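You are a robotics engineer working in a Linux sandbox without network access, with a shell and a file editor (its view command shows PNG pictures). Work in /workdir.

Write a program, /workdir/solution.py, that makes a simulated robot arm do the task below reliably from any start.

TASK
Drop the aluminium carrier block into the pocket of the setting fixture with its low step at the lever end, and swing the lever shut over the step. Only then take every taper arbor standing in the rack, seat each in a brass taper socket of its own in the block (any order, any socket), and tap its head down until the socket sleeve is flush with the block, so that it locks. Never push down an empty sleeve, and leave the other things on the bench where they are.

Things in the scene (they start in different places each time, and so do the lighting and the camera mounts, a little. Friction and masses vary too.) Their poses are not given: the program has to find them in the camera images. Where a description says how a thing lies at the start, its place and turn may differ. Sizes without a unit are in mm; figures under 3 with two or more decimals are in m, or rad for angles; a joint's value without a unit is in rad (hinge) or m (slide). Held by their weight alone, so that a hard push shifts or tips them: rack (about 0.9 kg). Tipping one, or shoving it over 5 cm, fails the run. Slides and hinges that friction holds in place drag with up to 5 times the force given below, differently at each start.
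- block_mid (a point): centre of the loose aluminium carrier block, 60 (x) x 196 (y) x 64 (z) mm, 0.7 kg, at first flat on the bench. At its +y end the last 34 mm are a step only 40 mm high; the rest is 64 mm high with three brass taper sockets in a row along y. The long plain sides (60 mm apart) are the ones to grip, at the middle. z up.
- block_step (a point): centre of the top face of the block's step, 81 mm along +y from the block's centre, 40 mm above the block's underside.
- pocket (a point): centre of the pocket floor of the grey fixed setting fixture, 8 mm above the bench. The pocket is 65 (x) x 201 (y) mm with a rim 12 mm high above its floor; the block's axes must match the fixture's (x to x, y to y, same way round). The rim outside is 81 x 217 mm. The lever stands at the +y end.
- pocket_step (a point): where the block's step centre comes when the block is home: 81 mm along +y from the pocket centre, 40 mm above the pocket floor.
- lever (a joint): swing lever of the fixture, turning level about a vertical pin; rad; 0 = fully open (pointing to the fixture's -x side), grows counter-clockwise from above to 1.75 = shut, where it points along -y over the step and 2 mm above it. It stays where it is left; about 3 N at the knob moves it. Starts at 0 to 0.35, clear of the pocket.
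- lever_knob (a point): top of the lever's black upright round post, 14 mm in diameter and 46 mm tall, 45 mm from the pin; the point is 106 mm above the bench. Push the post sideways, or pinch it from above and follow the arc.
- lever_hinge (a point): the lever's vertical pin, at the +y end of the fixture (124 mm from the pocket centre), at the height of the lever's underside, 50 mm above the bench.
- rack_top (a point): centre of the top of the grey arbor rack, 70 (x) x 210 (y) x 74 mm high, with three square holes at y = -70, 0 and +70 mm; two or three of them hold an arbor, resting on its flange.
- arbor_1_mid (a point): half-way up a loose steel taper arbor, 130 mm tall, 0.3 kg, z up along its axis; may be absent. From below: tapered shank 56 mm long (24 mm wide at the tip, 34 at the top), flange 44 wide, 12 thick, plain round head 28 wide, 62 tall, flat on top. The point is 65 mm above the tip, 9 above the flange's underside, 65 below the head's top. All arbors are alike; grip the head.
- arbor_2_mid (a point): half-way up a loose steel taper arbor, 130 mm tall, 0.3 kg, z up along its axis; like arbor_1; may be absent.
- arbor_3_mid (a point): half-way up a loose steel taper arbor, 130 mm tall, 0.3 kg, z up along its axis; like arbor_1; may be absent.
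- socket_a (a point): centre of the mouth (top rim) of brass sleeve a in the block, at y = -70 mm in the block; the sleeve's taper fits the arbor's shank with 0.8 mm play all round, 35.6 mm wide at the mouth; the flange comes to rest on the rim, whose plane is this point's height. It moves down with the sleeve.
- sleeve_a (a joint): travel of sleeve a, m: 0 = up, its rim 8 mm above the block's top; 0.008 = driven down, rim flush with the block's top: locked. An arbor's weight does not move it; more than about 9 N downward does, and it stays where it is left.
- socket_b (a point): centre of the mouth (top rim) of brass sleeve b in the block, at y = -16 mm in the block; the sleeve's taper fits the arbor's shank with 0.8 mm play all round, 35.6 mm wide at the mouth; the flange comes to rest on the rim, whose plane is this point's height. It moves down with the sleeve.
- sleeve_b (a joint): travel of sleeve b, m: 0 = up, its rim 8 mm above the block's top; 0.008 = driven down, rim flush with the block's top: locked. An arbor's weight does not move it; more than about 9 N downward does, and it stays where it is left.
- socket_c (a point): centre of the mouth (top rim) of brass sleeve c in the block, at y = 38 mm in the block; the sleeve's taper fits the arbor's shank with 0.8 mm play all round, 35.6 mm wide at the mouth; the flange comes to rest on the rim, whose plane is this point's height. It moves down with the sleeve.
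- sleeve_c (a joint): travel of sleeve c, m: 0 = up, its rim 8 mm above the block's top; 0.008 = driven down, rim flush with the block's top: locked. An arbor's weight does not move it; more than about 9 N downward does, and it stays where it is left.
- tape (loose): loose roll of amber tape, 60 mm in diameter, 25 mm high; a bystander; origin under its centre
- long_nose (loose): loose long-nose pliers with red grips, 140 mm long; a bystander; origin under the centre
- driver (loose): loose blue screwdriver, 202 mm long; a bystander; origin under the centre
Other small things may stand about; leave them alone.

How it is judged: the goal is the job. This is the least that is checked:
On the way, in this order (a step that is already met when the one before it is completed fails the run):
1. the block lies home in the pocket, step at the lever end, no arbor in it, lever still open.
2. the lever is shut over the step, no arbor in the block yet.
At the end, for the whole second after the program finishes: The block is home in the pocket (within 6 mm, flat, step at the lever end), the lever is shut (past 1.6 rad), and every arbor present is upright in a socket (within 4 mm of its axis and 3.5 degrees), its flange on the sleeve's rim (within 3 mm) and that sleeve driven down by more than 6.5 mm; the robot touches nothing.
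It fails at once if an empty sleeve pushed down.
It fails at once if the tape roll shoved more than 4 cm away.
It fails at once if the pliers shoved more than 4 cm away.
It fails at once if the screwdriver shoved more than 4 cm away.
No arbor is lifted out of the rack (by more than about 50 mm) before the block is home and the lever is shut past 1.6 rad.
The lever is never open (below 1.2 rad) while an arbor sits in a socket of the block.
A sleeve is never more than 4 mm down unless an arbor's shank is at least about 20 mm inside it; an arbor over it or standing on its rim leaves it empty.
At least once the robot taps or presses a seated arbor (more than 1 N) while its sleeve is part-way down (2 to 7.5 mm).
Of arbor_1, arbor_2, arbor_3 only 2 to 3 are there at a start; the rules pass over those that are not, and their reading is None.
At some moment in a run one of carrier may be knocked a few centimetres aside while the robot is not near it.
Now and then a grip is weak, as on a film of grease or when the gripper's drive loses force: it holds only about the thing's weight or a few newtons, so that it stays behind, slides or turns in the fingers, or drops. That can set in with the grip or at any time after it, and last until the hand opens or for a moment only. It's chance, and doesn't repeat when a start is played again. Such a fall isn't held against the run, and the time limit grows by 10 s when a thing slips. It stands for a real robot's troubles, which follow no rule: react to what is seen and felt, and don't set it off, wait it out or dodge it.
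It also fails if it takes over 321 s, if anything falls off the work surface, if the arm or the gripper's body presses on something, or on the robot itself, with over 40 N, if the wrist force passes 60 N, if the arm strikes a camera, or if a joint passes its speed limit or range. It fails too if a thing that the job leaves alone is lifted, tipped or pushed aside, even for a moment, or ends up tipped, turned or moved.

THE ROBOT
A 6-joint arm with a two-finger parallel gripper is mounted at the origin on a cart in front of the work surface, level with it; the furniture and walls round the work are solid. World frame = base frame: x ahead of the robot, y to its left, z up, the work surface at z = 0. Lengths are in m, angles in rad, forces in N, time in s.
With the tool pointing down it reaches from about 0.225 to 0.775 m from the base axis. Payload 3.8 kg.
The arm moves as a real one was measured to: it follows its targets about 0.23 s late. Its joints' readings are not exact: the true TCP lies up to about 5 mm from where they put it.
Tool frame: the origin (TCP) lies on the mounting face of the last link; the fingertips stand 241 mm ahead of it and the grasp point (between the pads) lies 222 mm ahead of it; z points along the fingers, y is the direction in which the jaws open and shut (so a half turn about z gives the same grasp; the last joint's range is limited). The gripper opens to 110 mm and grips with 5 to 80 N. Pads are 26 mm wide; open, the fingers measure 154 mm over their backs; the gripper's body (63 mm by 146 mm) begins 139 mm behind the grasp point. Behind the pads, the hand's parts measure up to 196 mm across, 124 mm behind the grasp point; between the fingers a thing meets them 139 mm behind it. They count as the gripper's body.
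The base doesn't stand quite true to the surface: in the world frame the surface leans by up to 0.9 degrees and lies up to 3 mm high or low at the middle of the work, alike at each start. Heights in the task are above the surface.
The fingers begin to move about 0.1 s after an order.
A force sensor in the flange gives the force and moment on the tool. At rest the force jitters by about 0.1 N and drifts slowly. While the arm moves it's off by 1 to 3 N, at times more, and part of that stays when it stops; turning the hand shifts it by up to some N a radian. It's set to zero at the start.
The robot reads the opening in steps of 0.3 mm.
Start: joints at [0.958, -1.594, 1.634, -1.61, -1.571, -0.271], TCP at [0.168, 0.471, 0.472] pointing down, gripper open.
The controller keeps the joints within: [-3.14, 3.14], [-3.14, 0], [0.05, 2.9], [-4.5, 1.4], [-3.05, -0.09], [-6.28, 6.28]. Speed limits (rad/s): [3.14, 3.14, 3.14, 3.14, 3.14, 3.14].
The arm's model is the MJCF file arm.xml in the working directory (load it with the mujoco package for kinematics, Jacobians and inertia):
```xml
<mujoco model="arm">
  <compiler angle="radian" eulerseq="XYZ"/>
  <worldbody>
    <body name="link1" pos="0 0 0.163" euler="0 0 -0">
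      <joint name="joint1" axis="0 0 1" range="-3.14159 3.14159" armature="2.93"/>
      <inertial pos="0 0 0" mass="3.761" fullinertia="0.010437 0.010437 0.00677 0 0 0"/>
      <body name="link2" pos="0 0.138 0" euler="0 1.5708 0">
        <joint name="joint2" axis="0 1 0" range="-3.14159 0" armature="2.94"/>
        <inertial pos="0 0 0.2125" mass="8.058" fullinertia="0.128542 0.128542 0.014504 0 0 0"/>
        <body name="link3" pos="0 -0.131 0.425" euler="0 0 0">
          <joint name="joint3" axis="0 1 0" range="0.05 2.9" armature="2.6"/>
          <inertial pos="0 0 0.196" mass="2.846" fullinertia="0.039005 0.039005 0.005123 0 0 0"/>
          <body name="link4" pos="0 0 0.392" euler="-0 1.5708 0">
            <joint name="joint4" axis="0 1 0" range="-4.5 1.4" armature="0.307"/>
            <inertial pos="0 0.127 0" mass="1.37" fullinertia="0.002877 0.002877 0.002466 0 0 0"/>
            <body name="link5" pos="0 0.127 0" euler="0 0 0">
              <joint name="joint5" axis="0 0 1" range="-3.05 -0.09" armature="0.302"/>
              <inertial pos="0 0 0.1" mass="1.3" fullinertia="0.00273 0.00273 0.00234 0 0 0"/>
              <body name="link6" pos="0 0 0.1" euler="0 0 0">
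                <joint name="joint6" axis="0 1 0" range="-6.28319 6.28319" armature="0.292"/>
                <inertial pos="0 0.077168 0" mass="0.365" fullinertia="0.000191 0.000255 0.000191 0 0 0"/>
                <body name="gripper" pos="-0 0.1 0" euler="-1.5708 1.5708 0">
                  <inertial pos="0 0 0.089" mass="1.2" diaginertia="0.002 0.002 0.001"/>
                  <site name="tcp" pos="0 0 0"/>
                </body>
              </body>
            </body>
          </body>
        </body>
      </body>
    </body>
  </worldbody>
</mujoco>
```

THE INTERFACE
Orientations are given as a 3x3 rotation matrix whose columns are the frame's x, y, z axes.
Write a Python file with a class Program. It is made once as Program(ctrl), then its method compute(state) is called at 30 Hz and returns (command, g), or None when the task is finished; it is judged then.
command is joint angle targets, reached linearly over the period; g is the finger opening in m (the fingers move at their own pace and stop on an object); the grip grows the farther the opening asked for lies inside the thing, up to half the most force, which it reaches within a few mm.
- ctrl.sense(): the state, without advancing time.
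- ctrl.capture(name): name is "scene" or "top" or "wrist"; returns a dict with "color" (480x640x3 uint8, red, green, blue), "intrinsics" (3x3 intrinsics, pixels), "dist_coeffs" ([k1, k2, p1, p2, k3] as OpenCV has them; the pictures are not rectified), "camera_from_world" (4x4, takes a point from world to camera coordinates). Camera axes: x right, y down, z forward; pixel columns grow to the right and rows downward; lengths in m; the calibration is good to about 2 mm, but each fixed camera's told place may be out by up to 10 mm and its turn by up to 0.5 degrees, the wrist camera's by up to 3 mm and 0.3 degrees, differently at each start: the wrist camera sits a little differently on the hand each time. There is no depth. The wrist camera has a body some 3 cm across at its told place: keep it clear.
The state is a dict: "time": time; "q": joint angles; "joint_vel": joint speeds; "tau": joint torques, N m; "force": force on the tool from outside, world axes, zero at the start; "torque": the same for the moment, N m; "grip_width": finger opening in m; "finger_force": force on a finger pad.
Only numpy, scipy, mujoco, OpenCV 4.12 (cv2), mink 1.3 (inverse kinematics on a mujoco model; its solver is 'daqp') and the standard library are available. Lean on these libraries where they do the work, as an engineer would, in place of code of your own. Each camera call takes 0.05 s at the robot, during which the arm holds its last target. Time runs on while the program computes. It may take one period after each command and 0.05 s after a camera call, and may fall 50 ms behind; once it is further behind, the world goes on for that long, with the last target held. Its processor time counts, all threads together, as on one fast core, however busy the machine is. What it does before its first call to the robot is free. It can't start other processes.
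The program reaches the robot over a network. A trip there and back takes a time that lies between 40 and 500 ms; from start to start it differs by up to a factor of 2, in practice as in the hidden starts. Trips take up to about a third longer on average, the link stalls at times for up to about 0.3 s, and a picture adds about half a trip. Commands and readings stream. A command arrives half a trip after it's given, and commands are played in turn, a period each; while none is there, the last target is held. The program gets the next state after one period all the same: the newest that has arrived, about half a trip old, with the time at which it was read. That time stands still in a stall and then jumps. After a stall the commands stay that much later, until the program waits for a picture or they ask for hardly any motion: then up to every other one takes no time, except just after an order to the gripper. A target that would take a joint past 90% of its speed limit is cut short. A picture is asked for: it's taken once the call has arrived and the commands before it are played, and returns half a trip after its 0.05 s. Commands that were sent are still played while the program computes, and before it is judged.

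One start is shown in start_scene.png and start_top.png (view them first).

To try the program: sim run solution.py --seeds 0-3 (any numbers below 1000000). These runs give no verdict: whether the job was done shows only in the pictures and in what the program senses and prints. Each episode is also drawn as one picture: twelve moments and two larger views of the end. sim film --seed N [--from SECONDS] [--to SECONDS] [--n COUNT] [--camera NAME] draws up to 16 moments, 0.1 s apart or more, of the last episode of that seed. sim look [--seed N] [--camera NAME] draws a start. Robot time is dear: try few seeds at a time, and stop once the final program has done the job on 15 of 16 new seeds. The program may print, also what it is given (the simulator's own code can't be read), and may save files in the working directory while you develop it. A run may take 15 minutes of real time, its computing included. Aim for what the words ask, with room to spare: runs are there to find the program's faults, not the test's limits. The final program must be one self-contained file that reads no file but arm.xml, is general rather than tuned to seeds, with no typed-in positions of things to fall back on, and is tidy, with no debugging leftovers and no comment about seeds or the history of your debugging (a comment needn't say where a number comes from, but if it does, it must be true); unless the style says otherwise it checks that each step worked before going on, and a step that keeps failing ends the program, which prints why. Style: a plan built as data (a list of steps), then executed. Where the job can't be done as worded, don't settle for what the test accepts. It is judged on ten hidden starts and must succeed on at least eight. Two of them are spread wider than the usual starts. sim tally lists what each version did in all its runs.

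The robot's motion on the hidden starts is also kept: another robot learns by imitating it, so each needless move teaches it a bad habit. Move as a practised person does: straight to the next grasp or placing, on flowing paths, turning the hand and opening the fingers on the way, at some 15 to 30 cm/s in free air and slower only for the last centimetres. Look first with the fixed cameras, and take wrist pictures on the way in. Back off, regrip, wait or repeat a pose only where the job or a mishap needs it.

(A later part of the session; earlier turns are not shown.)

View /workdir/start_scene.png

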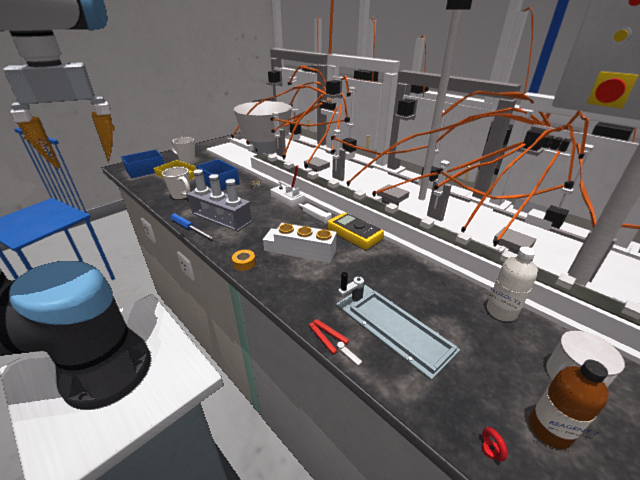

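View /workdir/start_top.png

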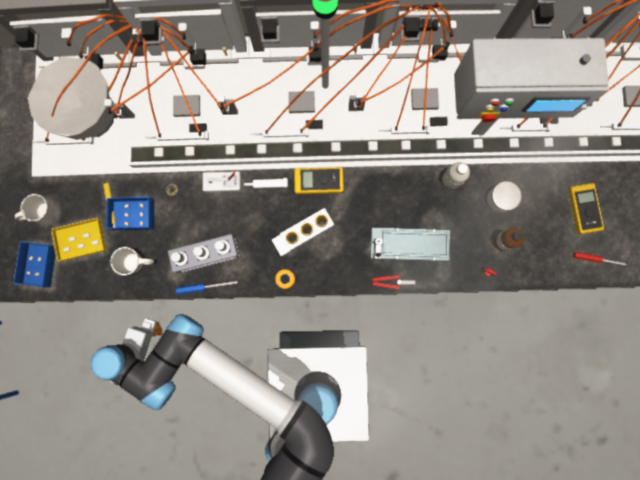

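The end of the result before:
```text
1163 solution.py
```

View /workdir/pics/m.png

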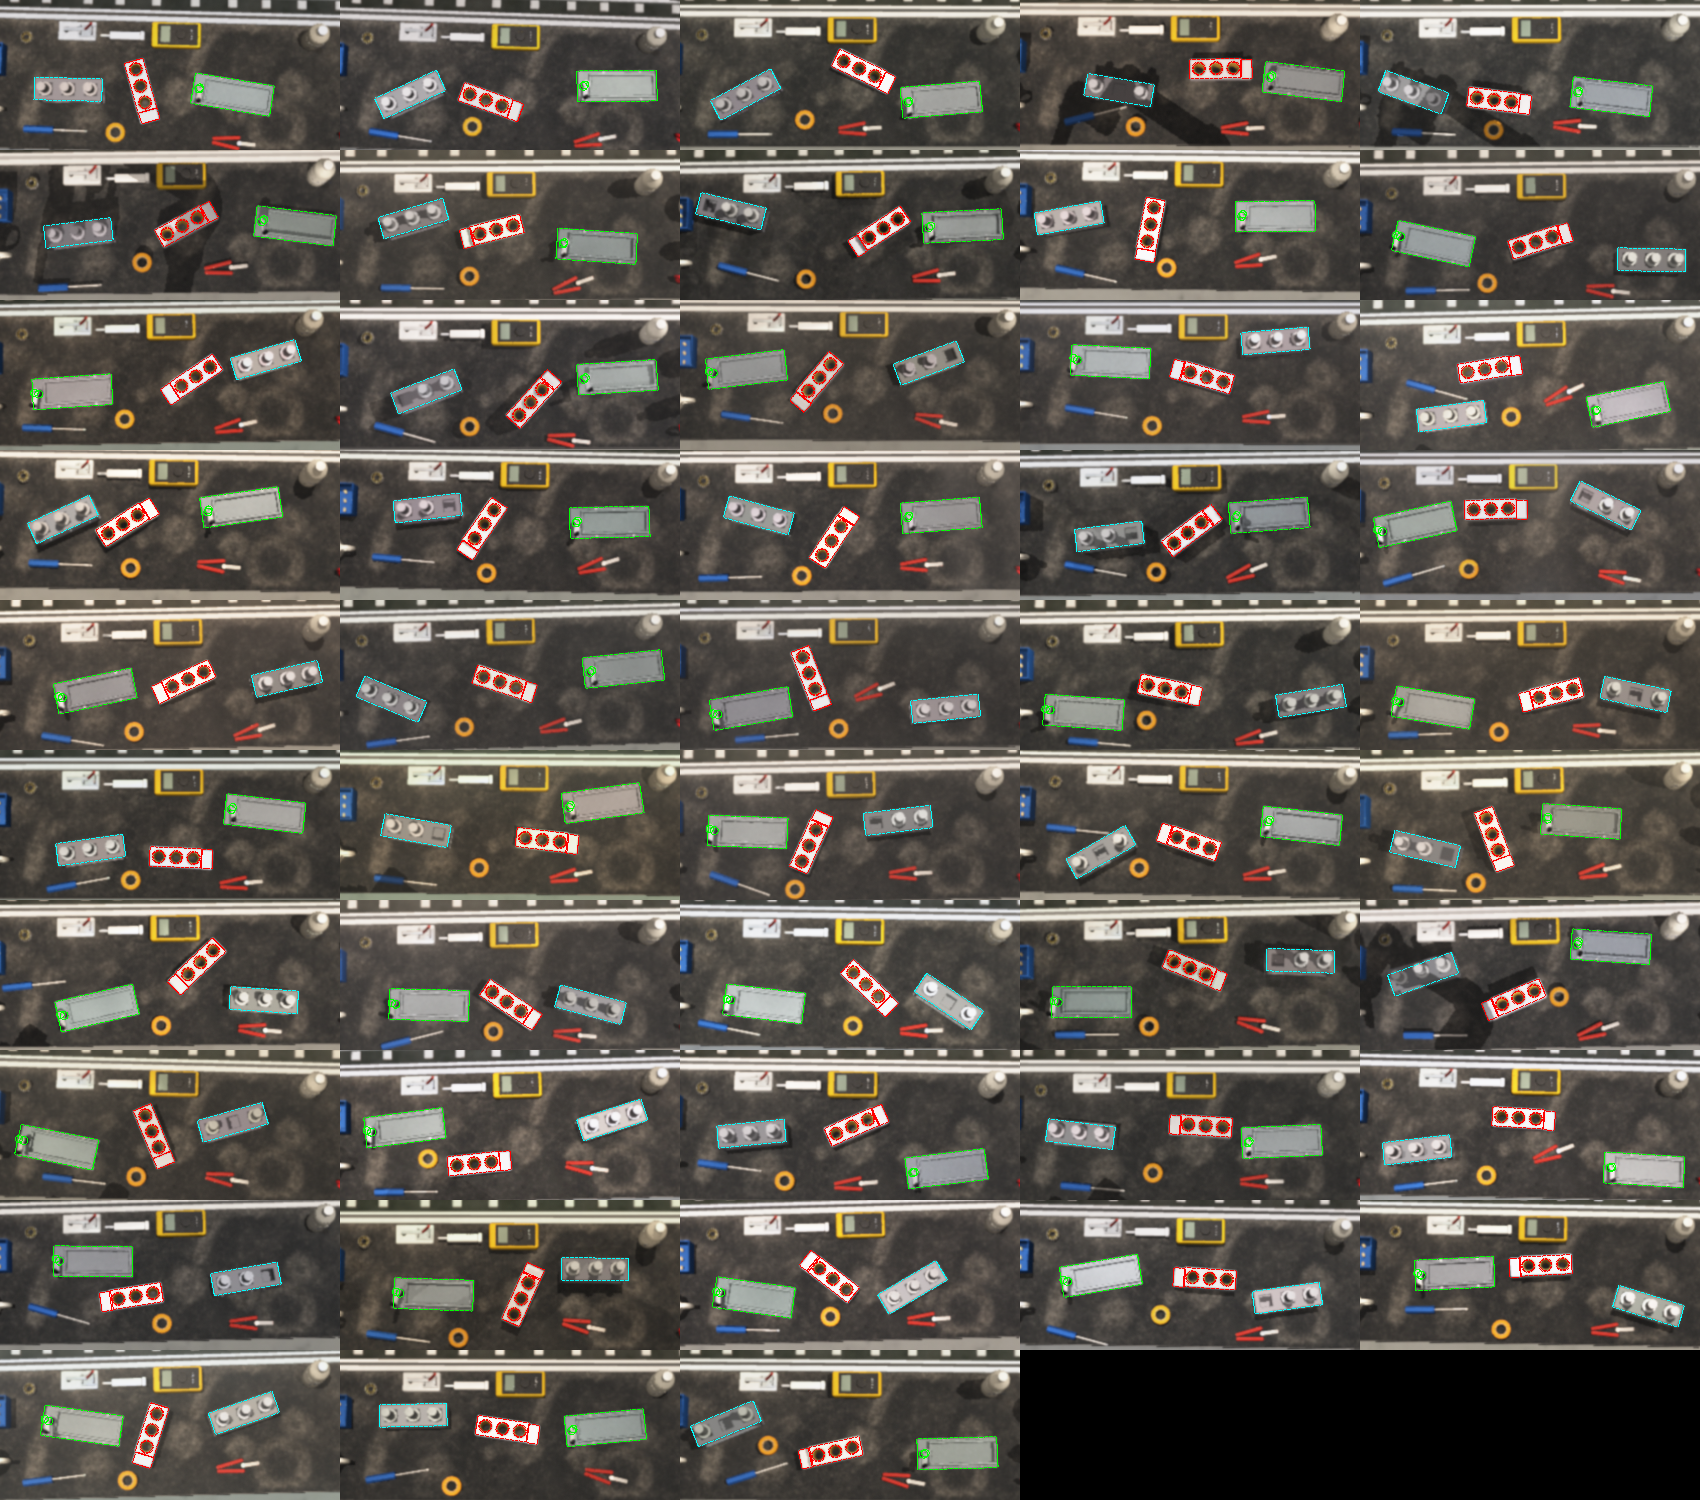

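```bash
cd /workdir && cat src/a_head.py src/b_vision.py src/c_arm.py src/d_task.py | diff - solution.py && echo same; sim run solution.py --seeds 200-203 2>&1 | tail -120
```

```bash
cd /workdir && sed -n 1,560p solution.py
```

```bash
cd /workdir && sed -n 560,900p solution.py
```

```bash
cd /workdir && sed -n 900,1170p solution.py
```

```text
same
seed 200: ran (45.67 s, 0.85 s of it while the program computed)
  peaks (forces smoothed over 0.04 s; joint_speed as a share of its limit): {'wrist_N': 37.31, 'joint_speed': 0.59}
  printed:
      0.7 s  survey the bench: done
      5.3 s  grasp the block: done
      9.9 s  drop the block into the pocket: done
     11.4 s  see the block home: done
     13.6 s  shut the lever: done
     16.3 s  count the arbors: done
     17.6 s  grasp arbor 1: done
     21.9 s  seat arbor 1: done
     23.7 s  tap arbor 1 down: done
     27.2 s  grasp arbor 2: done
     31.7 s  seat arbor 2: done
     33.4 s  tap arbor 2 down: done
     36.9 s  grasp arbor 3: done
     41.5 s  seat arbor 3: done
     43.3 s  tap arbor 3 down: done
     44.3 s  withdraw and check the job: done
seed 201: ran (48.53 s, 0.73 s of it while the program computed)
  peaks (forces smoothed over 0.04 s; joint_speed as a share of its limit): {'wrist_N': 21.43, 'joint_speed': 0.6}
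  printed:
      0.6 s  survey the bench: done
      4.4 s  grasp the block: done
     10.2 s  drop the block into the pocket: done
     11.7 s  see the block home: done
     14.0 s  shut the lever: done
     17.2 s  count the arbors: done
     18.6 s  grasp arbor 1: done
     23.4 s  seat arbor 1: done
     25.2 s  tap arbor 1 down: done
     29.1 s  grasp arbor 2: done
     33.9 s  seat arbor 2: done
     35.7 s  tap arbor 2 down: done
     39.6 s  grasp arbor 3: done
     44.4 s  seat arbor 3: done
     46.2 s  tap arbor 3 down: done
     47.1 s  withdraw and check the job: done
seed 202: ran (51.48 s, 0.7 s of it while the program computed)
  peaks (forces smoothed over 0.04 s; joint_speed as a share of its limit): {'wrist_N': 24.26, 'joint_speed': 0.56}
  printed:
      0.5 s  survey the bench: done
      4.7 s  grasp the block: done
     10.6 s  drop the block into the pocket: done
     12.1 s  see the block home: done
     14.3 s  shut the lever: done
     17.2 s  count the arbors: done
     18.5 s  grasp arbor 1: done
     23.2 s  seat arbor 1: done
     25.1 s  tap arbor 1 down: done
     28.8 s  grasp arbor 2: done
     29.7 s  seat arbor 2: it slipped out of the fingers
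     30.6 s  find the arbor again: done
     31.8 s  grasp arbor 2: done
     36.4 s  seat arbor 2: done
     38.8 s  tap arbor 2 down: done
     42.6 s  grasp arbor 3: done
     47.3 s  seat arbor 3: done
     49.1 s  tap arbor 3 down: done
     50.0 s  withdraw and check the job: done
seed 203: ran (38.21 s, 0.64 s of it while the program computed)
  peaks (forces smoothed over 0.04 s; joint_speed as a share of its limit): {'wrist_N': 31.37, 'joint_speed': 0.56}
  printed:
      0.6 s  survey the bench: done
      5.2 s  grasp the block: done
     10.6 s  drop the block into the pocket: done
     12.1 s  see the block home: done
     14.4 s  shut the lever: done
     17.5 s  count the arbors: done
     18.9 s  grasp arbor 1: done
     23.5 s  seat arbor 1: done
     25.5 s  tap arbor 1 down: done
     29.4 s  grasp arbor 2: done
     34.2 s  seat arbor 2: done
     36.0 s  tap arbor 2 down: done
     36.8 s  withdraw and check the job: done
seed 200 drawn, picture: /workdir/pics/film_37_200.png
seed 201 drawn, picture: /workdir/pics/film_37_201.png
seed 202 drawn, picture: /workdir/pics/film_37_202.png
seed 203 drawn, picture: /workdir/pics/film_37_203.png
4 run
```

```text
"""Load the carrier block into the setting fixture, shut the lever, then seat and tap every arbor.

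The top camera finds the things roughly. Wrist pictures taken on the way in refine them by fitting
edge models. The finger opening tells when a thing is lost, the flange force when a sleeve is down.
"""
from collections import Counter, deque
from contextlib import suppress
from dataclasses import dataclass
from itertools import product

import cv2
import mink
import mujoco
import numpy as np
from scipy.ndimage import gaussian_filter1d, uniform_filter1d
from scipy.spatial.transform import Rotation

cv2.setNumThreads(1)

DT = 1 / 30
UP = np.array([0.0, 0.0, 1.0])

# The hand.
GRASP_AHEAD = 0.222          # grasp point ahead of the flange
TIP = 0.019                  # fingertips ahead of the grasp point
PAD_HALF = 0.013
REACH, EASY_REACH = (0.225, 0.775), 0.45

# The things. Each has its origin in the middle of its underside, an arbor in that of its flange.
BLOCK_X, BLOCK_Y, BLOCK_TOP = 0.030, 0.098, 0.064
STEP_Y, STEP_TOP = 0.064, 0.040
SOCKET_Y = (-0.070, -0.016, 0.038)
SOCKET_R, SLEEVE_R, SLEEVE_TRAVEL = 0.0178, 0.0203, 0.008
POCKET_FLOOR, RIM_X, RIM_Y, RIM_TOP = 0.008, 0.0405, 0.1085, 0.020
PLATE_X, PLATE_Y = 0.0494, (-0.1114, 0.1438)     # the fixture's base plate, measured in pictures
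HINGE_Y, LEVER_TOP, LEVER_SHUT = 0.124, 0.060, 1.75
POST_R, HUB_R, HUB_TOP = 0.0127, 0.0115, 0.066     # the lever's post and hub, measured in pictures
KNOB_ARM, KNOB_R, KNOB_TOP = 0.045, 0.007, 0.106
RACK_X, RACK_Y, RACK_TOP = 0.035, 0.105, 0.074
HOLE_Y = (-0.070, 0.0, 0.070)
SHANK, FLANGE_R, FLANGE_TOP, HEAD_R, HEAD_TOP = 0.056, 0.022, 0.012, 0.014, 0.074
GROOVE = (0.0640, 0.0670)    # a dark ring round the head, measured in pictures


class Mishap(Exception):
    """A step did not work; it may be tried again."""


# ---------------------------------------------------------------- geometry

def frame(position=(0, 0, 0), yaw=0.0, rotvec=None):
    pose = np.eye(4)
    pose[:3, :3] = cv2.Rodrigues(np.array(yaw * UP if rotvec is None else rotvec, float))[0]
    pose[:3, 3] = position
    return pose


def apply(pose, points):
    return np.asarray(points) @ pose[:3, :3].T + pose[:3, 3]


def yaw_of(pose):
    return np.arctan2(pose[1, 0], pose[0, 0])


def tilt_of(pose):
    return np.arccos(np.clip(pose[2, 2], -1, 1))


def nearest_turn(angle, reference, period=np.pi):
    return angle + period * np.round((reference - angle) / period)


def hand_down(position, yaw):
    """The hand's frame (tool axes, at the grasp point), pointing down."""
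    return frame(position, yaw) @ np.diag([1.0, -1.0, -1.0, 1.0])


def raised(pose, height):
    return frame(height * UP) @ pose


def apart(pose, other):
    """The level distance between two poses."""
    return norm((pose - other)[:2, 3])


def unit(vectors):
    return vectors / (np.linalg.norm(vectors, axis=-1, keepdims=True) + 1e-12)


inv = np.linalg.inv
norm = np.linalg.norm


# ---------------------------------------------------------------- edge models
# A model has a row for each edge point: position, direction along the edge, direction across it,
# and contrast (+1: darker across the edge, -1: brighter, 0: either).

def line(start, end, across, contrast, spacing=0.003):
    start, end = np.array(start, float), np.array(end, float)
    count = max(3, int(norm(end - start) / spacing))
    points = np.linspace(start, end, count + 2)[1:-1]
    return np.c_[points, np.tile([*unit(end - start), *across, contrast], (count, 1))]


def rectangle(half_x, y0, y1, z, contrast):
    sides = [line((s * half_x, y0, z), (s * half_x, y1, z), (s, 0, 0), contrast, 0.004) for s in (-1, 1)]
    ends = [line((-half_x, y, z), (half_x, y, z), (0, s, 0), contrast, 0.002) for y, s in ((y0, -1), (y1, 1))]
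    return np.vstack(sides + ends)


def circle(centre, radius, contrast, count=28):
    angle = np.linspace(0, 2 * np.pi, count, endpoint=False)
    out = np.c_[np.cos(angle), np.sin(angle), np.zeros(count)]
    return np.c_[centre + radius * out, np.cross(UP, out), out, np.full(count, contrast)]


def finger_edges(opening):
    edges = []
    for s in (-1, 1):
        y = s * opening / 2
        edges.append(line((-PAD_HALF, y, TIP), (PAD_HALF, y, TIP), (0, -s, 0), 1, 0.001))
        edges.append(line((PAD_HALF, y, TIP), (PAD_HALF, y, -0.08), (1, 0, 0), 1, 0.002))
    return np.vstack(edges)


def arbor_edges(pose, eye):
    """The rings of an arbor as seen from above: its top faces are brighter than its sides."""
    sight = apply(inv(pose), eye)
    edges = []
    for z, radius, contrast, all_round in ((HEAD_TOP, HEAD_R, 1, True), (GROOVE[1], HEAD_R, 1, False),
                                           (GROOVE[0], HEAD_R, -1, False), (FLANGE_TOP, HEAD_R, -1, False),
                                           (FLANGE_TOP, FLANGE_R, 1, True), (0, FLANGE_R, 0, False)):
        ring = circle(z * UP, FACETED * radius, contrast, 48)
        facing = ring[:, 6:9] @ sight - radius > 0.12 * (sight[2] - z)
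        ring[~facing, 9] = 0
        edges.append(ring[facing | all_round])
    return np.vstack(edges)


def arbor_outline(pose, eye):
    """The outline of an arbor as seen from the side."""
    sight = apply(inv(pose), eye)
    edges = []
    for z0, r0, z1, r1 in ((-SHANK, 0.012, 0, 0.017), (0, FLANGE_R, FLANGE_TOP, FLANGE_R),
                           (FLANGE_TOP, HEAD_R, HEAD_TOP, HEAD_R)):
        for side in np.outer((-FACETED, FACETED), unit(np.cross(UP, sight))):
            edges.append(line(z0 * UP + r0 * side, z1 * UP + r1 * side, side, 0, 0.002))
    for z, radius in ((-SHANK, 0.012), (0, FLANGE_R), (FLANGE_TOP, FLANGE_R), (GROOVE[0], HEAD_R),
                      (GROOVE[1], HEAD_R), (HEAD_TOP, HEAD_R)):
        ring = circle(z * UP, FACETED * radius, 0, 40)
        edges.append(ring[ring[:, 6:9] @ sight > radius])
    return np.vstack(edges)


FACETED = 0.985              # an arbor's faceted round parts look this much smaller than they measure
BLOCK_EDGES = np.vstack(
    [rectangle(BLOCK_X, -BLOCK_Y, STEP_Y, BLOCK_TOP, 1), rectangle(BLOCK_X, STEP_Y - 0.002, BLOCK_Y, STEP_TOP, 1)]
    + [circle((0, y, BLOCK_TOP + 0.007), r, c) for y in SOCKET_Y for r, c in ((SOCKET_R, -1), (SLEEVE_R, 0))])
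PLATE_EDGES = rectangle(PLATE_X, *PLATE_Y, POCKET_FLOOR, 1)
FIXTURE_EDGES = np.vstack([PLATE_EDGES, circle((0, HINGE_Y, POCKET_FLOOR), POST_R, -1, 40),
                           circle((0, HINGE_Y, HUB_TOP), HUB_R, 0, 40)])
RACK_EDGES = rectangle(RACK_X, -RACK_Y, RACK_Y, RACK_TOP, 1)
ARBOR_EDGES = np.vstack([circle(HEAD_TOP * UP, FACETED * HEAD_R, 0, 48),
                         circle(FLANGE_TOP * UP, FACETED * FLANGE_R, 0, 60)])
EDGES = {"block": BLOCK_EDGES, "fixture": FIXTURE_EDGES, "rack": RACK_EDGES}

# How far a pose may be out before a fit: along, then about, the thing's own axes.
ON_BENCH = (0.01, 0.01, 1e-6, 1e-6, 1e-6, 0.1)
STANDING = (0.005, 0.005, 0.004, 0.006, 0.006, 0.03)
KNOWN = (0.002, 0.002, 0.004, 1e-4, 1e-4, 0.005)
IN_POCKET = (0.002, 0.002, 1e-6, 1e-6, 1e-6, 0.01)
FALLEN = (0.01, 0.01, 0.01, 0.1, 0.1, 0.1)
LYING = (0.005, 0.0004, 0.005, 0.03, 0.1, 1e-6)
GRIPPED = (0.0005, 0.003, 0.003, 0.02, 0.002, 0.003)
UPRIGHT = (0.003, 0.003, 0.0005, 1e-4, 1e-4, 1e-6)


def fingers_at(hand, opening):
    return [("finger", hand @ frame(yaw=turn) @ frame((0, opening / 2, 0))) for turn in (0, np.pi)]


class Solids:
    """Rough solids of the things and the hand, to tell what a camera sees and where the hand fits."""

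    def __init__(self):
        def box(half_x, y0, y1, z0, z1, x=0.0):
            return (f'<geom type="box" pos="{x} {(y0 + y1) / 2} {(z0 + z1) / 2}" '
                    f'size="{half_x} {(y1 - y0) / 2} {(z1 - z0) / 2}"/>')

        def post(x, y, radius, z0, z1):
            return f'<geom type="cylinder" size="{radius}" fromto="{x} {y} {z0} {x} {y} {z1}"/>'

        arbor = "".join(post(0, 0, *part) for part in
                        ((0.011, -SHANK, 0), (0.96 * FLANGE_R, 0, FLANGE_TOP), (0.96 * HEAD_R, 0, HEAD_TOP)))
        finger = '<geom type="mesh" mesh="finger"/>'
        shapes = {
            "block": [box(BLOCK_X, -BLOCK_Y, STEP_Y, 0, BLOCK_TOP) + box(BLOCK_X, STEP_Y, BLOCK_Y, 0, STEP_TOP)],
            "fixture": [box(RIM_X, -RIM_Y, RIM_Y, 0, RIM_TOP) + post(0, HINGE_Y, POST_R, 0, 0.05)
                        + post(0, HINGE_Y, HUB_R, 0, HUB_TOP)],
            "rack": [box(RACK_X, -RACK_Y, RACK_Y, 0, RACK_TOP)],
            "lever": [box(0.028, -0.009, 0.009, 0.05, LEVER_TOP, 0.028) + post(KNOB_ARM, 0, KNOB_R, 0.05, KNOB_TOP)],
            "arbor": [arbor] * 6,
            "hand": [box(0.032, -0.098, 0.098, -GRASP_AHEAD, -0.124) + post(0, 0, 0.06, -0.38, -GRASP_AHEAD)
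                     + post(-0.078, 0.012, 0.025, -0.23, -0.18)],
            "finger": [finger] * 2,
        }
        outline = [(-0.0008, 0.0205), (0.004, 0.0205), (0.028, -0.034), (0.043, -0.124), (-0.0008, -0.124)]
        vertices = " ".join(f"{x} {y} {z}" for x in (-0.015, 0.015) for y, z in outline)
        bodies = "".join(f'<body mocap="true">{geoms}</body>' for copies in shapes.values() for geoms in copies)
        self.kinds = [kind for kind, copies in shapes.items() for _ in copies]
        self.model = mujoco.MjModel.from_xml_string(
            f'<mujoco><asset><mesh name="finger" vertex="{vertices}"/></asset><worldbody>{bodies}</worldbody></mujoco>')
        self.data = mujoco.MjData(self.model)

    def arrange(self, things):
        """Set out the things, a list of (kind, pose), and put the other solids away."""
        self.data.mocap_pos[:] = -10 * UP
        free = list(self.kinds)
        for kind, pose in things:
            body = free.index(kind)
            free[body] = None
            self.data.mocap_pos[body] = pose[:3, 3]
            mujoco.mju_mat2Quat(self.data.mocap_quat[body], pose[:3, :3].ravel())
        mujoco.mj_kinematics(self.model, self.data)

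    def room(self, hand, opening, things):
        """The least distance from the fingers, hand and wrist camera to the things, up to 4 cm."""
        self.arrange([*things, ("hand", hand), *fingers_at(hand, opening)])
        robot = np.isin(np.take(self.kinds, self.model.geom_bodyid - 1), ("hand", "finger"))
        return min(mujoco.mj_geomDistance(self.model, self.data, own, other, 0.04, None)
                   for own, other in product(np.flatnonzero(robot), np.flatnonzero(~robot)))

    def visible(self, eye, points, things):
        """Which points are seen from the eye past the things."""
        self.arrange(things)
        geom = np.zeros(1, np.int32)
        hits = np.array([mujoco.mj_ray(self.model, self.data, eye, ray, None, 1, -1, geom)
                         for ray in unit(points - eye)])
        return (hits < 0) | (hits > norm(points - eye, axis=1) - 0.0015)


SOLIDS = Solids()


# ---------------------------------------------------------------- pictures

def sample(image, pixels):
    pixels = pixels.astype(np.float32)
    return cv2.remap(image, pixels[..., 0], pixels[..., 1], cv2.INTER_LINEAR, borderMode=cv2.BORDER_REPLICATE)


class Picture:
    """An undistorted picture with its camera; a wrist picture also knows the hand's pose and opening."""

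    def __init__(self, shot, correction=np.eye(4), camera_from_hand=None, opening=None):
        self.color = cv2.undistort(shot["color"], shot["intrinsics"], np.array(shot["dist_coeffs"])).astype(np.float32)
        self.shade = np.log(self.color[..., 2] + 15)     # in blue, brass is dark and bare metal bright
        camera_from_world = correction @ shot["camera_from_world"]
        self.matrix = shot["intrinsics"] @ camera_from_world[:3]
        self.eye = inv(camera_from_world)[:3, 3].copy()
        self.fingers = []
        if camera_from_hand is not None:
            self.hand = inv(camera_from_world) @ camera_from_hand
            self.fingers = fingers_at(self.hand, opening)

    def project(self, points):
        rays = points @ self.matrix[:, :3].T + self.matrix[:, 3]
        return rays[..., :2] / rays[..., 2:]

    def plan_view(self, image, plane, size, cell):
        """The image on a plane's x-y grid of size (columns, rows) cells, and that grid's first cell."""
        corner = plane @ frame((-(size[0] - 1) * cell / 2, -(size[1] - 1) * cell / 2, 0))
        homography = (self.matrix @ corner)[:, [0, 1, 3]] * [cell, cell, 1]
        return cv2.warpPerspective(image, homography, size, flags=cv2.INTER_LINEAR | cv2.WARP_INVERSE_MAP,
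                                   borderMode=cv2.BORDER_REPLICATE), corner

    def in_sight(self, model, pose, things=()):
        """The part of a model that lies in the picture and is not hidden by the things or the fingers."""
        points = apply(pose, model[:, :3])
        pixels = self.project(points)
        inside = np.all((pixels > 4) & (pixels < np.array(self.color.shape[1::-1]) - 5), axis=1)
        return model[inside & SOLIDS.visible(self.eye, points, [*things, *self.fingers])]

    def outline(self, model, pose):
        """Pixels of a model's points and the image directions across its edges."""
        pixels = self.project(apply(pose, model[:, :3]))
        along, across = (self.project(apply(pose, model[:, :3] + 1e-4 * model[:, k:k + 3])) - pixels for k in (3, 6))
        normals = unit(along[:, ::-1] * [1, -1])
        return pixels, normals * np.sign(np.sum(normals * across, axis=1, keepdims=True))

    @staticmethod
    def edge_strength(before, after, contrast):
        drop = before - after
        return np.where(contrast == 0, np.abs(drop).mean(axis=-1), np.maximum(contrast * drop.mean(axis=-1), 0))

    def scores(self, model, pose, candidates, gap=2.0, clear=0.3):
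        """How well (0 to 1) a model's edges show at each of many poses near the given one."""
        if len(model) < 8:
            return np.zeros(len(candidates))
        normals = gap * self.outline(model, pose)[1].astype(np.float32)
        rays = np.c_[model[:, :3], np.ones(len(model))].astype(np.float32) @ \
            (self.matrix @ candidates).transpose(0, 2, 1).astype(np.float32)
        pixels = rays[..., :2] / rays[..., 2:]
        strength = self.edge_strength(sample(self.shade, pixels - normals)[..., None],
                                      sample(self.shade, pixels + normals)[..., None], model[:, 9].astype(np.float32))
        return np.minimum(strength / clear, 1).mean(axis=1)

    def search(self, model, pose, reach, turns=(0.0,), step=0.002, gaps=(2.0,)):
        """The level shift and turn of a pose at which the model's edges show best."""
        steps = np.arange(-reach, reach + step / 2, step)
        shifts = np.zeros((len(steps) ** 2, 4, 4))
        shifts[:, :2, 3] = np.reshape(np.meshgrid(steps, steps), (2, -1)).T
        candidates = np.concatenate([pose @ frame(yaw=turn) + shifts for turn in turns])
        sparse = model[::1 + len(model) // 120]
        return candidates[np.argmax(sum(self.scores(sparse, pose, candidates, gap) for gap in gaps))]

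    def fit(self, model, pose, spread, reaches=(6, 4, 3, 2)):
        """Pull a model onto the picture's edges. spread is how far the pose may be out: along, then
        about, its own axes. Returns the pose and the share of the points that lie on an edge."""
        if len(model) < 12:
            return pose, 0.0
        spread = np.array(spread, float)
        rows = np.arange(len(model))
        change = np.zeros(6)

        def moved(by):
            return pose @ frame((by * spread)[:3], rotvec=(by * spread)[3:])

        for reach in reaches:
            pixels, normals = self.outline(model, moved(change))
            offsets = np.arange(-reach - 1.5, reach + 1.75, 0.5)
            probes = pixels[:, None] + offsets[:, None] * normals[:, None]
            sideways = (normals[:, ::-1] * [1, -1])[:, None]
            profile = sum(sample(self.color, probes + k * sideways) for k in (-1.5, -0.5, 0.5, 1.5)) / 4
            strength = self.edge_strength(profile[:, :-4], profile[:, 4:], model[:, 9:])
            strength = gaussian_filter1d(strength, 1.0, axis=1) / (profile.mean(axis=(1, 2))[:, None] + 15)
            low, mid, high, offsets = strength[:, :-2], strength[:, 1:-1], strength[:, 2:], offsets[3:-3]
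            peaks = np.where((mid > low) & (mid >= high) & (mid > 0.035), mid, 0)
            best = np.argmax(np.sqrt(peaks) * np.exp(-0.5 * (offsets / reach) ** 2), axis=1)
            low, mid, high, peak = (a[rows, best] for a in (low, mid, high, peaks))
            gaps = offsets[best] + 0.25 * np.clip((high - low) / np.maximum(2 * mid - low - high, 1e-9), -1, 1)
            jacobian = np.stack([np.sum((self.project(apply(moved(change + d), model[:, :3])) - pixels) * normals, 1)
                                 for d in 1e-3 * np.eye(6)], axis=1) / 1e-3
            update = np.zeros(6)
            for scale in np.geomspace(reach, reach / 4, 5):
                weights = np.minimum(peak / 0.15, 1) / (1 + ((gaps - jacobian @ update) / scale) ** 2) ** 2
                weighted = jacobian.T * weights
                update = np.linalg.solve(weighted @ jacobian + np.eye(6), weighted @ gaps - change)
            change += update
        return moved(change), np.mean((peak > 0) & (np.abs(gaps - jacobian @ update) < 1.0))


def wrist_correction(shot, hand, opening):
    """What to put before the wrist camera's told pose so that the fingers appear where they are."""
    picture = Picture(shot)
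    red, _, blue = cv2.split(picture.color)
    picture.color = cv2.merge([np.maximum(red - blue, 0)] * 3)
    seen, share = picture.fit(finger_edges(opening), hand, [0.002] * 3 + [0.001] * 3, (20, 12, 6, 3, 2))
    if share < 0.5:
        return np.eye(4)
    return shot["camera_from_world"] @ seen @ inv(hand) @ inv(shot["camera_from_world"])


# ---------------------------------------------------------------- finding things from above

CELL = 0.003
WORK_CENTRE = (0.45, 0.0)        # the searched area: all that the arm reaches ahead of it
WORK_CELLS = (240, 520)


def reachable(pose):
    return REACH[0] < norm(pose[:2, 3]) < REACH[1] + 0.03


def local_peaks(score, count, least):
    rows, columns = np.nonzero((score >= cv2.dilate(score, np.ones((9, 9)))) & (score > least))
    order = np.argsort(-score[rows, columns])[:count]
    return np.c_[columns[order], rows[order]]


def find_block(picture, base=0.0):
    """The upright block, by its row of three brass sockets in a bright face; None if it is not seen."""
    height = BLOCK_TOP + 0.005
    blue = np.log(cv2.GaussianBlur(picture.color[..., 2], (0, 0), 0.8) + 15)
    view, corner = picture.plan_view(blue, frame((*WORK_CENTRE, base + height)), WORK_CELLS, CELL)
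    disc = (np.hypot(*np.mgrid[-8:9, -8:9]) * CELL > SLEEVE_R).astype(np.float32)
    likeness = cv2.filter2D(view, -1, (disc - disc.mean()) / disc.size)
    likeness[8:-8, 8:-8] *= cv2.matchTemplate(view, disc, cv2.TM_CCOEFF_NORMED) > 0.55
    spots = local_peaks(likeness, 40, 0.05) * CELL + corner[:2, 3]
    x, y = np.meshgrid(np.arange(-0.036, 0.037, CELL), np.arange(-0.129, 0.106, CELL))
    pattern = (np.abs(x) < BLOCK_X) & (np.abs(y) < BLOCK_Y)
    for socket in SOCKET_Y:
        pattern &= np.hypot(x, y - socket) > SLEEVE_R
    grid = np.dstack([x, y, np.where(y > STEP_Y, STEP_TOP, height)])
    best, best_match = None, 0.55
    for first in spots:
        for last in spots[np.abs(norm(spots - first, axis=1) - (SOCKET_Y[2] - SOCKET_Y[0])) < 0.008]:
            along = unit(last - first)
            pose = frame((*((first + last) / 2 - SOCKET_Y[1] * along), base), np.arctan2(-along[0], along[1]))
            match = np.corrcoef(sample(blue, picture.project(apply(pose, grid))).ravel(), pattern.ravel())[0, 1]
            if match > best_match and reachable(pose):
                best, best_match = pose, match
    return best


def find_rectangles(picture, half_x, half_y, height):
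    """Pale rectangles of a size at a height: (score, pose on the bench), best first."""
    pale = np.log(picture.color.min(axis=2) + 15)
    view, corner = picture.plan_view(pale, frame((*WORK_CENTRE, height)), WORK_CELLS, CELL)
    view = cv2.GaussianBlur(view, (0, 0), 1.0)
    pad = int(np.hypot(half_x, half_y) / CELL) + 2
    slope_y, slope_x = (np.pad(slope, pad) for slope in np.gradient(view))
    rows, columns = view.shape
    best, best_yaw = np.zeros_like(view), np.zeros_like(view)
    for yaw in np.radians(np.arange(0, 180, 3)):
        x_axis, y_axis = frame(yaw=yaw)[:2, :2].T
        score = np.ones_like(view)
        for axis, distance, along, count in ((x_axis, half_x, half_y * y_axis, 10),
                                             (y_axis, half_y, half_x * x_axis, 5)):
            slope = cv2.addWeighted(slope_x, axis[0] * 1000, slope_y, axis[1] * 1000, 0, dtype=cv2.CV_8S)
            slope = slope.astype(np.int16)       # saturated, so that all clear edges count alike
            for side in (-1, 1):
                spots = np.rint((side * distance * axis + np.outer(np.linspace(-0.85, 0.85, count), along)) / CELL)
                total = sum(slope[v:v + rows, u:u + columns] for u, v in spots.astype(int) + pad)
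                score *= np.maximum(total * np.float32(-side / count / 128), 0)
        best_yaw[score > best] = yaw
        best = np.maximum(best, score)
    found = [(best[v, u], frame((*(corner[:2, 3] + CELL * np.array([u, v])), 0), best_yaw[v, u]))
             for u, v in local_peaks(best, 12, 0.03)]
    return [(score, pose) for score, pose in found if reachable(pose)]


def lever_pose(fixture, angle):
    """The lever's frame: on the bench under the pin, x along the lever."""
    return fixture @ frame((0, HINGE_Y, 0), angle - LEVER_SHUT - np.pi / 2)


def find_lever(picture, fixture, angles):
    """The angle at which a black knob shows best on a bright bar, and their contrast."""
    knob = np.vstack([circle((KNOB_ARM, 0, z), 0.8 * KNOB_R, 0, 8) for z in np.linspace(0.066, 0.098, 5)])[:, :3]
    bar = np.vstack([circle((x, 0, LEVER_TOP), 0.005, 0, 8) for x in (0.014, 0.022, 0.030)])[:, :3]
    grey = np.log(picture.color.max(axis=2) + 10)
    poses = [lever_pose(fixture, angle) for angle in angles]
    bright, dark = (sample(grey, picture.project(np.array([apply(pose, part) for pose in poses]))).mean(axis=1)
                    for part in (bar, knob))
    best = np.argmax(0.3 * bright - dark)
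    return angles[best], (bright - dark)[best]


def find_fixture(picture):
    """The fixture, by its base plate; the lever end is the one where the plate looks less plain."""
    found = find_rectangles(picture, PLATE_X, np.ptp(PLATE_Y) / 2, POCKET_FLOOR)
    if not found:
        raise Mishap("the fixture is not in sight")

    def lever_evidence(pose):
        grey = np.log(picture.color.mean(axis=2) + 10)
        end = picture.plan_view(grey, pose @ frame((-0.012, HINGE_Y - 0.004, POCKET_FLOOR)), (32, 16), 0.002)[0]
        return find_lever(picture, pose, np.linspace(0, 0.35, 8))[1] + 5 * end.std()

    ways = [found[0][1] @ frame(yaw=turn) @ frame((0, -np.mean(PLATE_Y), 0)) for turn in (0, np.pi)]
    return max((picture.fit(PLATE_EDGES, way, ON_BENCH, (3, 2))[0] for way in ways), key=lever_evidence)


def find_rack(picture, others):
    """The rack, by its top face and the arbors on it; others are the poses of things that it is not."""
    def evidence(candidate):
        score, pose = candidate
        arbors = np.array([pose @ frame((0, y, RACK_TOP)) for y in HOLE_Y])
        return score ** 0.25 + np.median(picture.scores(ARBOR_EDGES, arbors[1], arbors, 1.2))

    found = [(score, picture.fit(RACK_EDGES, pose, ON_BENCH, (3, 2))[0])
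             for score, pose in find_rectangles(picture, RACK_X, RACK_Y, RACK_TOP)
             if all(apart(pose, other) > 0.06 for other in others)]
    if not found:
        raise Mishap("the rack is not in sight")
    return max(found, key=evidence)[1]


def lying(position, yaw):
    """An arbor on its side, its x axis level and its head towards the yaw."""
    return frame(position, yaw + np.pi / 2) @ frame(rotvec=(np.pi / 2, 0, 0))


def find_fallen_arbor(picture, before, covered):
    """An arbor lying where the bench was darker before, outside the covered outlines; or None."""
    now, then = (np.log(cv2.GaussianBlur(p.color.min(axis=2), (0, 0), 1.0) + 15) for p in (picture, before))
    gain = np.clip((now - then - np.median(now - then) - 0.1) / 0.25, 0, 1)
    for points in covered:
        cv2.fillConvexPoly(gain, cv2.convexHull(picture.project(points).astype(np.int32)), 0)
    view, corner = picture.plan_view(gain, frame((*WORK_CENTRE, FLANGE_R)), WORK_CELLS, CELL)
    y, x = np.mgrid[-28:29, -28:29] * CELL
    best, best_score = None, 0.3
    for yaw in np.radians(np.arange(0, 180, 6)):
        along, aside = np.abs(x * np.cos(yaw) + y * np.sin(yaw)), np.abs(y * np.cos(yaw) - x * np.sin(yaw))
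        bar = (along < (SHANK + HEAD_TOP) / 2) & (aside < 0.010)
        beside = (along < 0.06) & (np.abs(aside - 0.03) < 0.006)
        score = cv2.filter2D(view, -1, bar / bar.sum() - beside / beside.sum())
        for u, v in local_peaks(score, 3, best_score):
            pose = lying(apply(corner, (u * CELL, v * CELL, 0)), yaw)
            if score[v, u] > best_score and reachable(pose):
                best, best_score = pose, score[v, u]
    return best


def fit_fallen_arbor(picture, guess):
    """A lying arbor's pose from a wrist picture; the guess may have its ends the wrong way round."""
    def seen(pose):
        return picture.in_sight(arbor_outline(pose, picture.eye), pose)

    def best_fit(guesses):
        return max((picture.fit(seen(pose), pose, LYING) for pose in guesses), key=lambda fit: fit[1])

    turns = np.add.outer((0, np.pi), (-0.16, -0.08, 0, 0.08, 0.16)).ravel()
    guesses = [lying(guess[:3, 3], yaw_of(guess) - np.pi / 2 + turn) for turn in turns]
    pose, _ = best_fit(picture.search(seen(pose), pose, 0.036) for pose in guesses)
    # It rests on its flange, level or tipped onto either end.
    pose, share = best_fit(pose @ frame(along * UP, rotvec=(tip, 0, 0))
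                           for tip, along in product((-0.15, 0, 0.12), (-0.004, 0, 0.004)))
    if share < 0.5:
        raise Mishap("the fallen arbor is not seen clearly")
    return pose


# ---------------------------------------------------------------- the arm

FAST, SLOW, TURN_RATE = 0.28, 0.07, 1.6
SERVO_LAG = 0.08             # the part of the arm's lag that is made up for by leading the targets


@dataclass
class Via:
    """A hand pose on a path, the speed towards it, and a finger opening to order on the way to it."""
    pose: np.ndarray
    speed: float = FAST
    opening: float = None


class Arm:
    """Paths, fingers and senses. Whatever takes time is a generator of (joint targets, opening)."""

    def __init__(self, ctrl):
        self.ctrl = ctrl
        model = mujoco.MjModel.from_xml_path("arm.xml")
        self.ordered, self.measured = mink.Configuration(model), mink.Configuration(model)
        self.task = mink.FrameTask("tcp", "site", position_cost=1.0, orientation_cost=1.0)
        self.limits = [mink.ConfigurationLimit(model, min_distance_from_limits=0.03)]
        self.trace = deque(maxlen=900)       # recent readings of the hand's height and the upward force
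        self.state = None
        self.update(ctrl.sense())
        self.ordered.update(self.state["q"])
        self.opening = min(self.state["grip_width"], 0.11)
        self.correction = self.camera_from_hand = None
        self.trip = 0.0                      # of the network, there and back

    def update(self, state):
        fresh = self.state is None or state["time"] > self.state["time"]
        self.state = state
```

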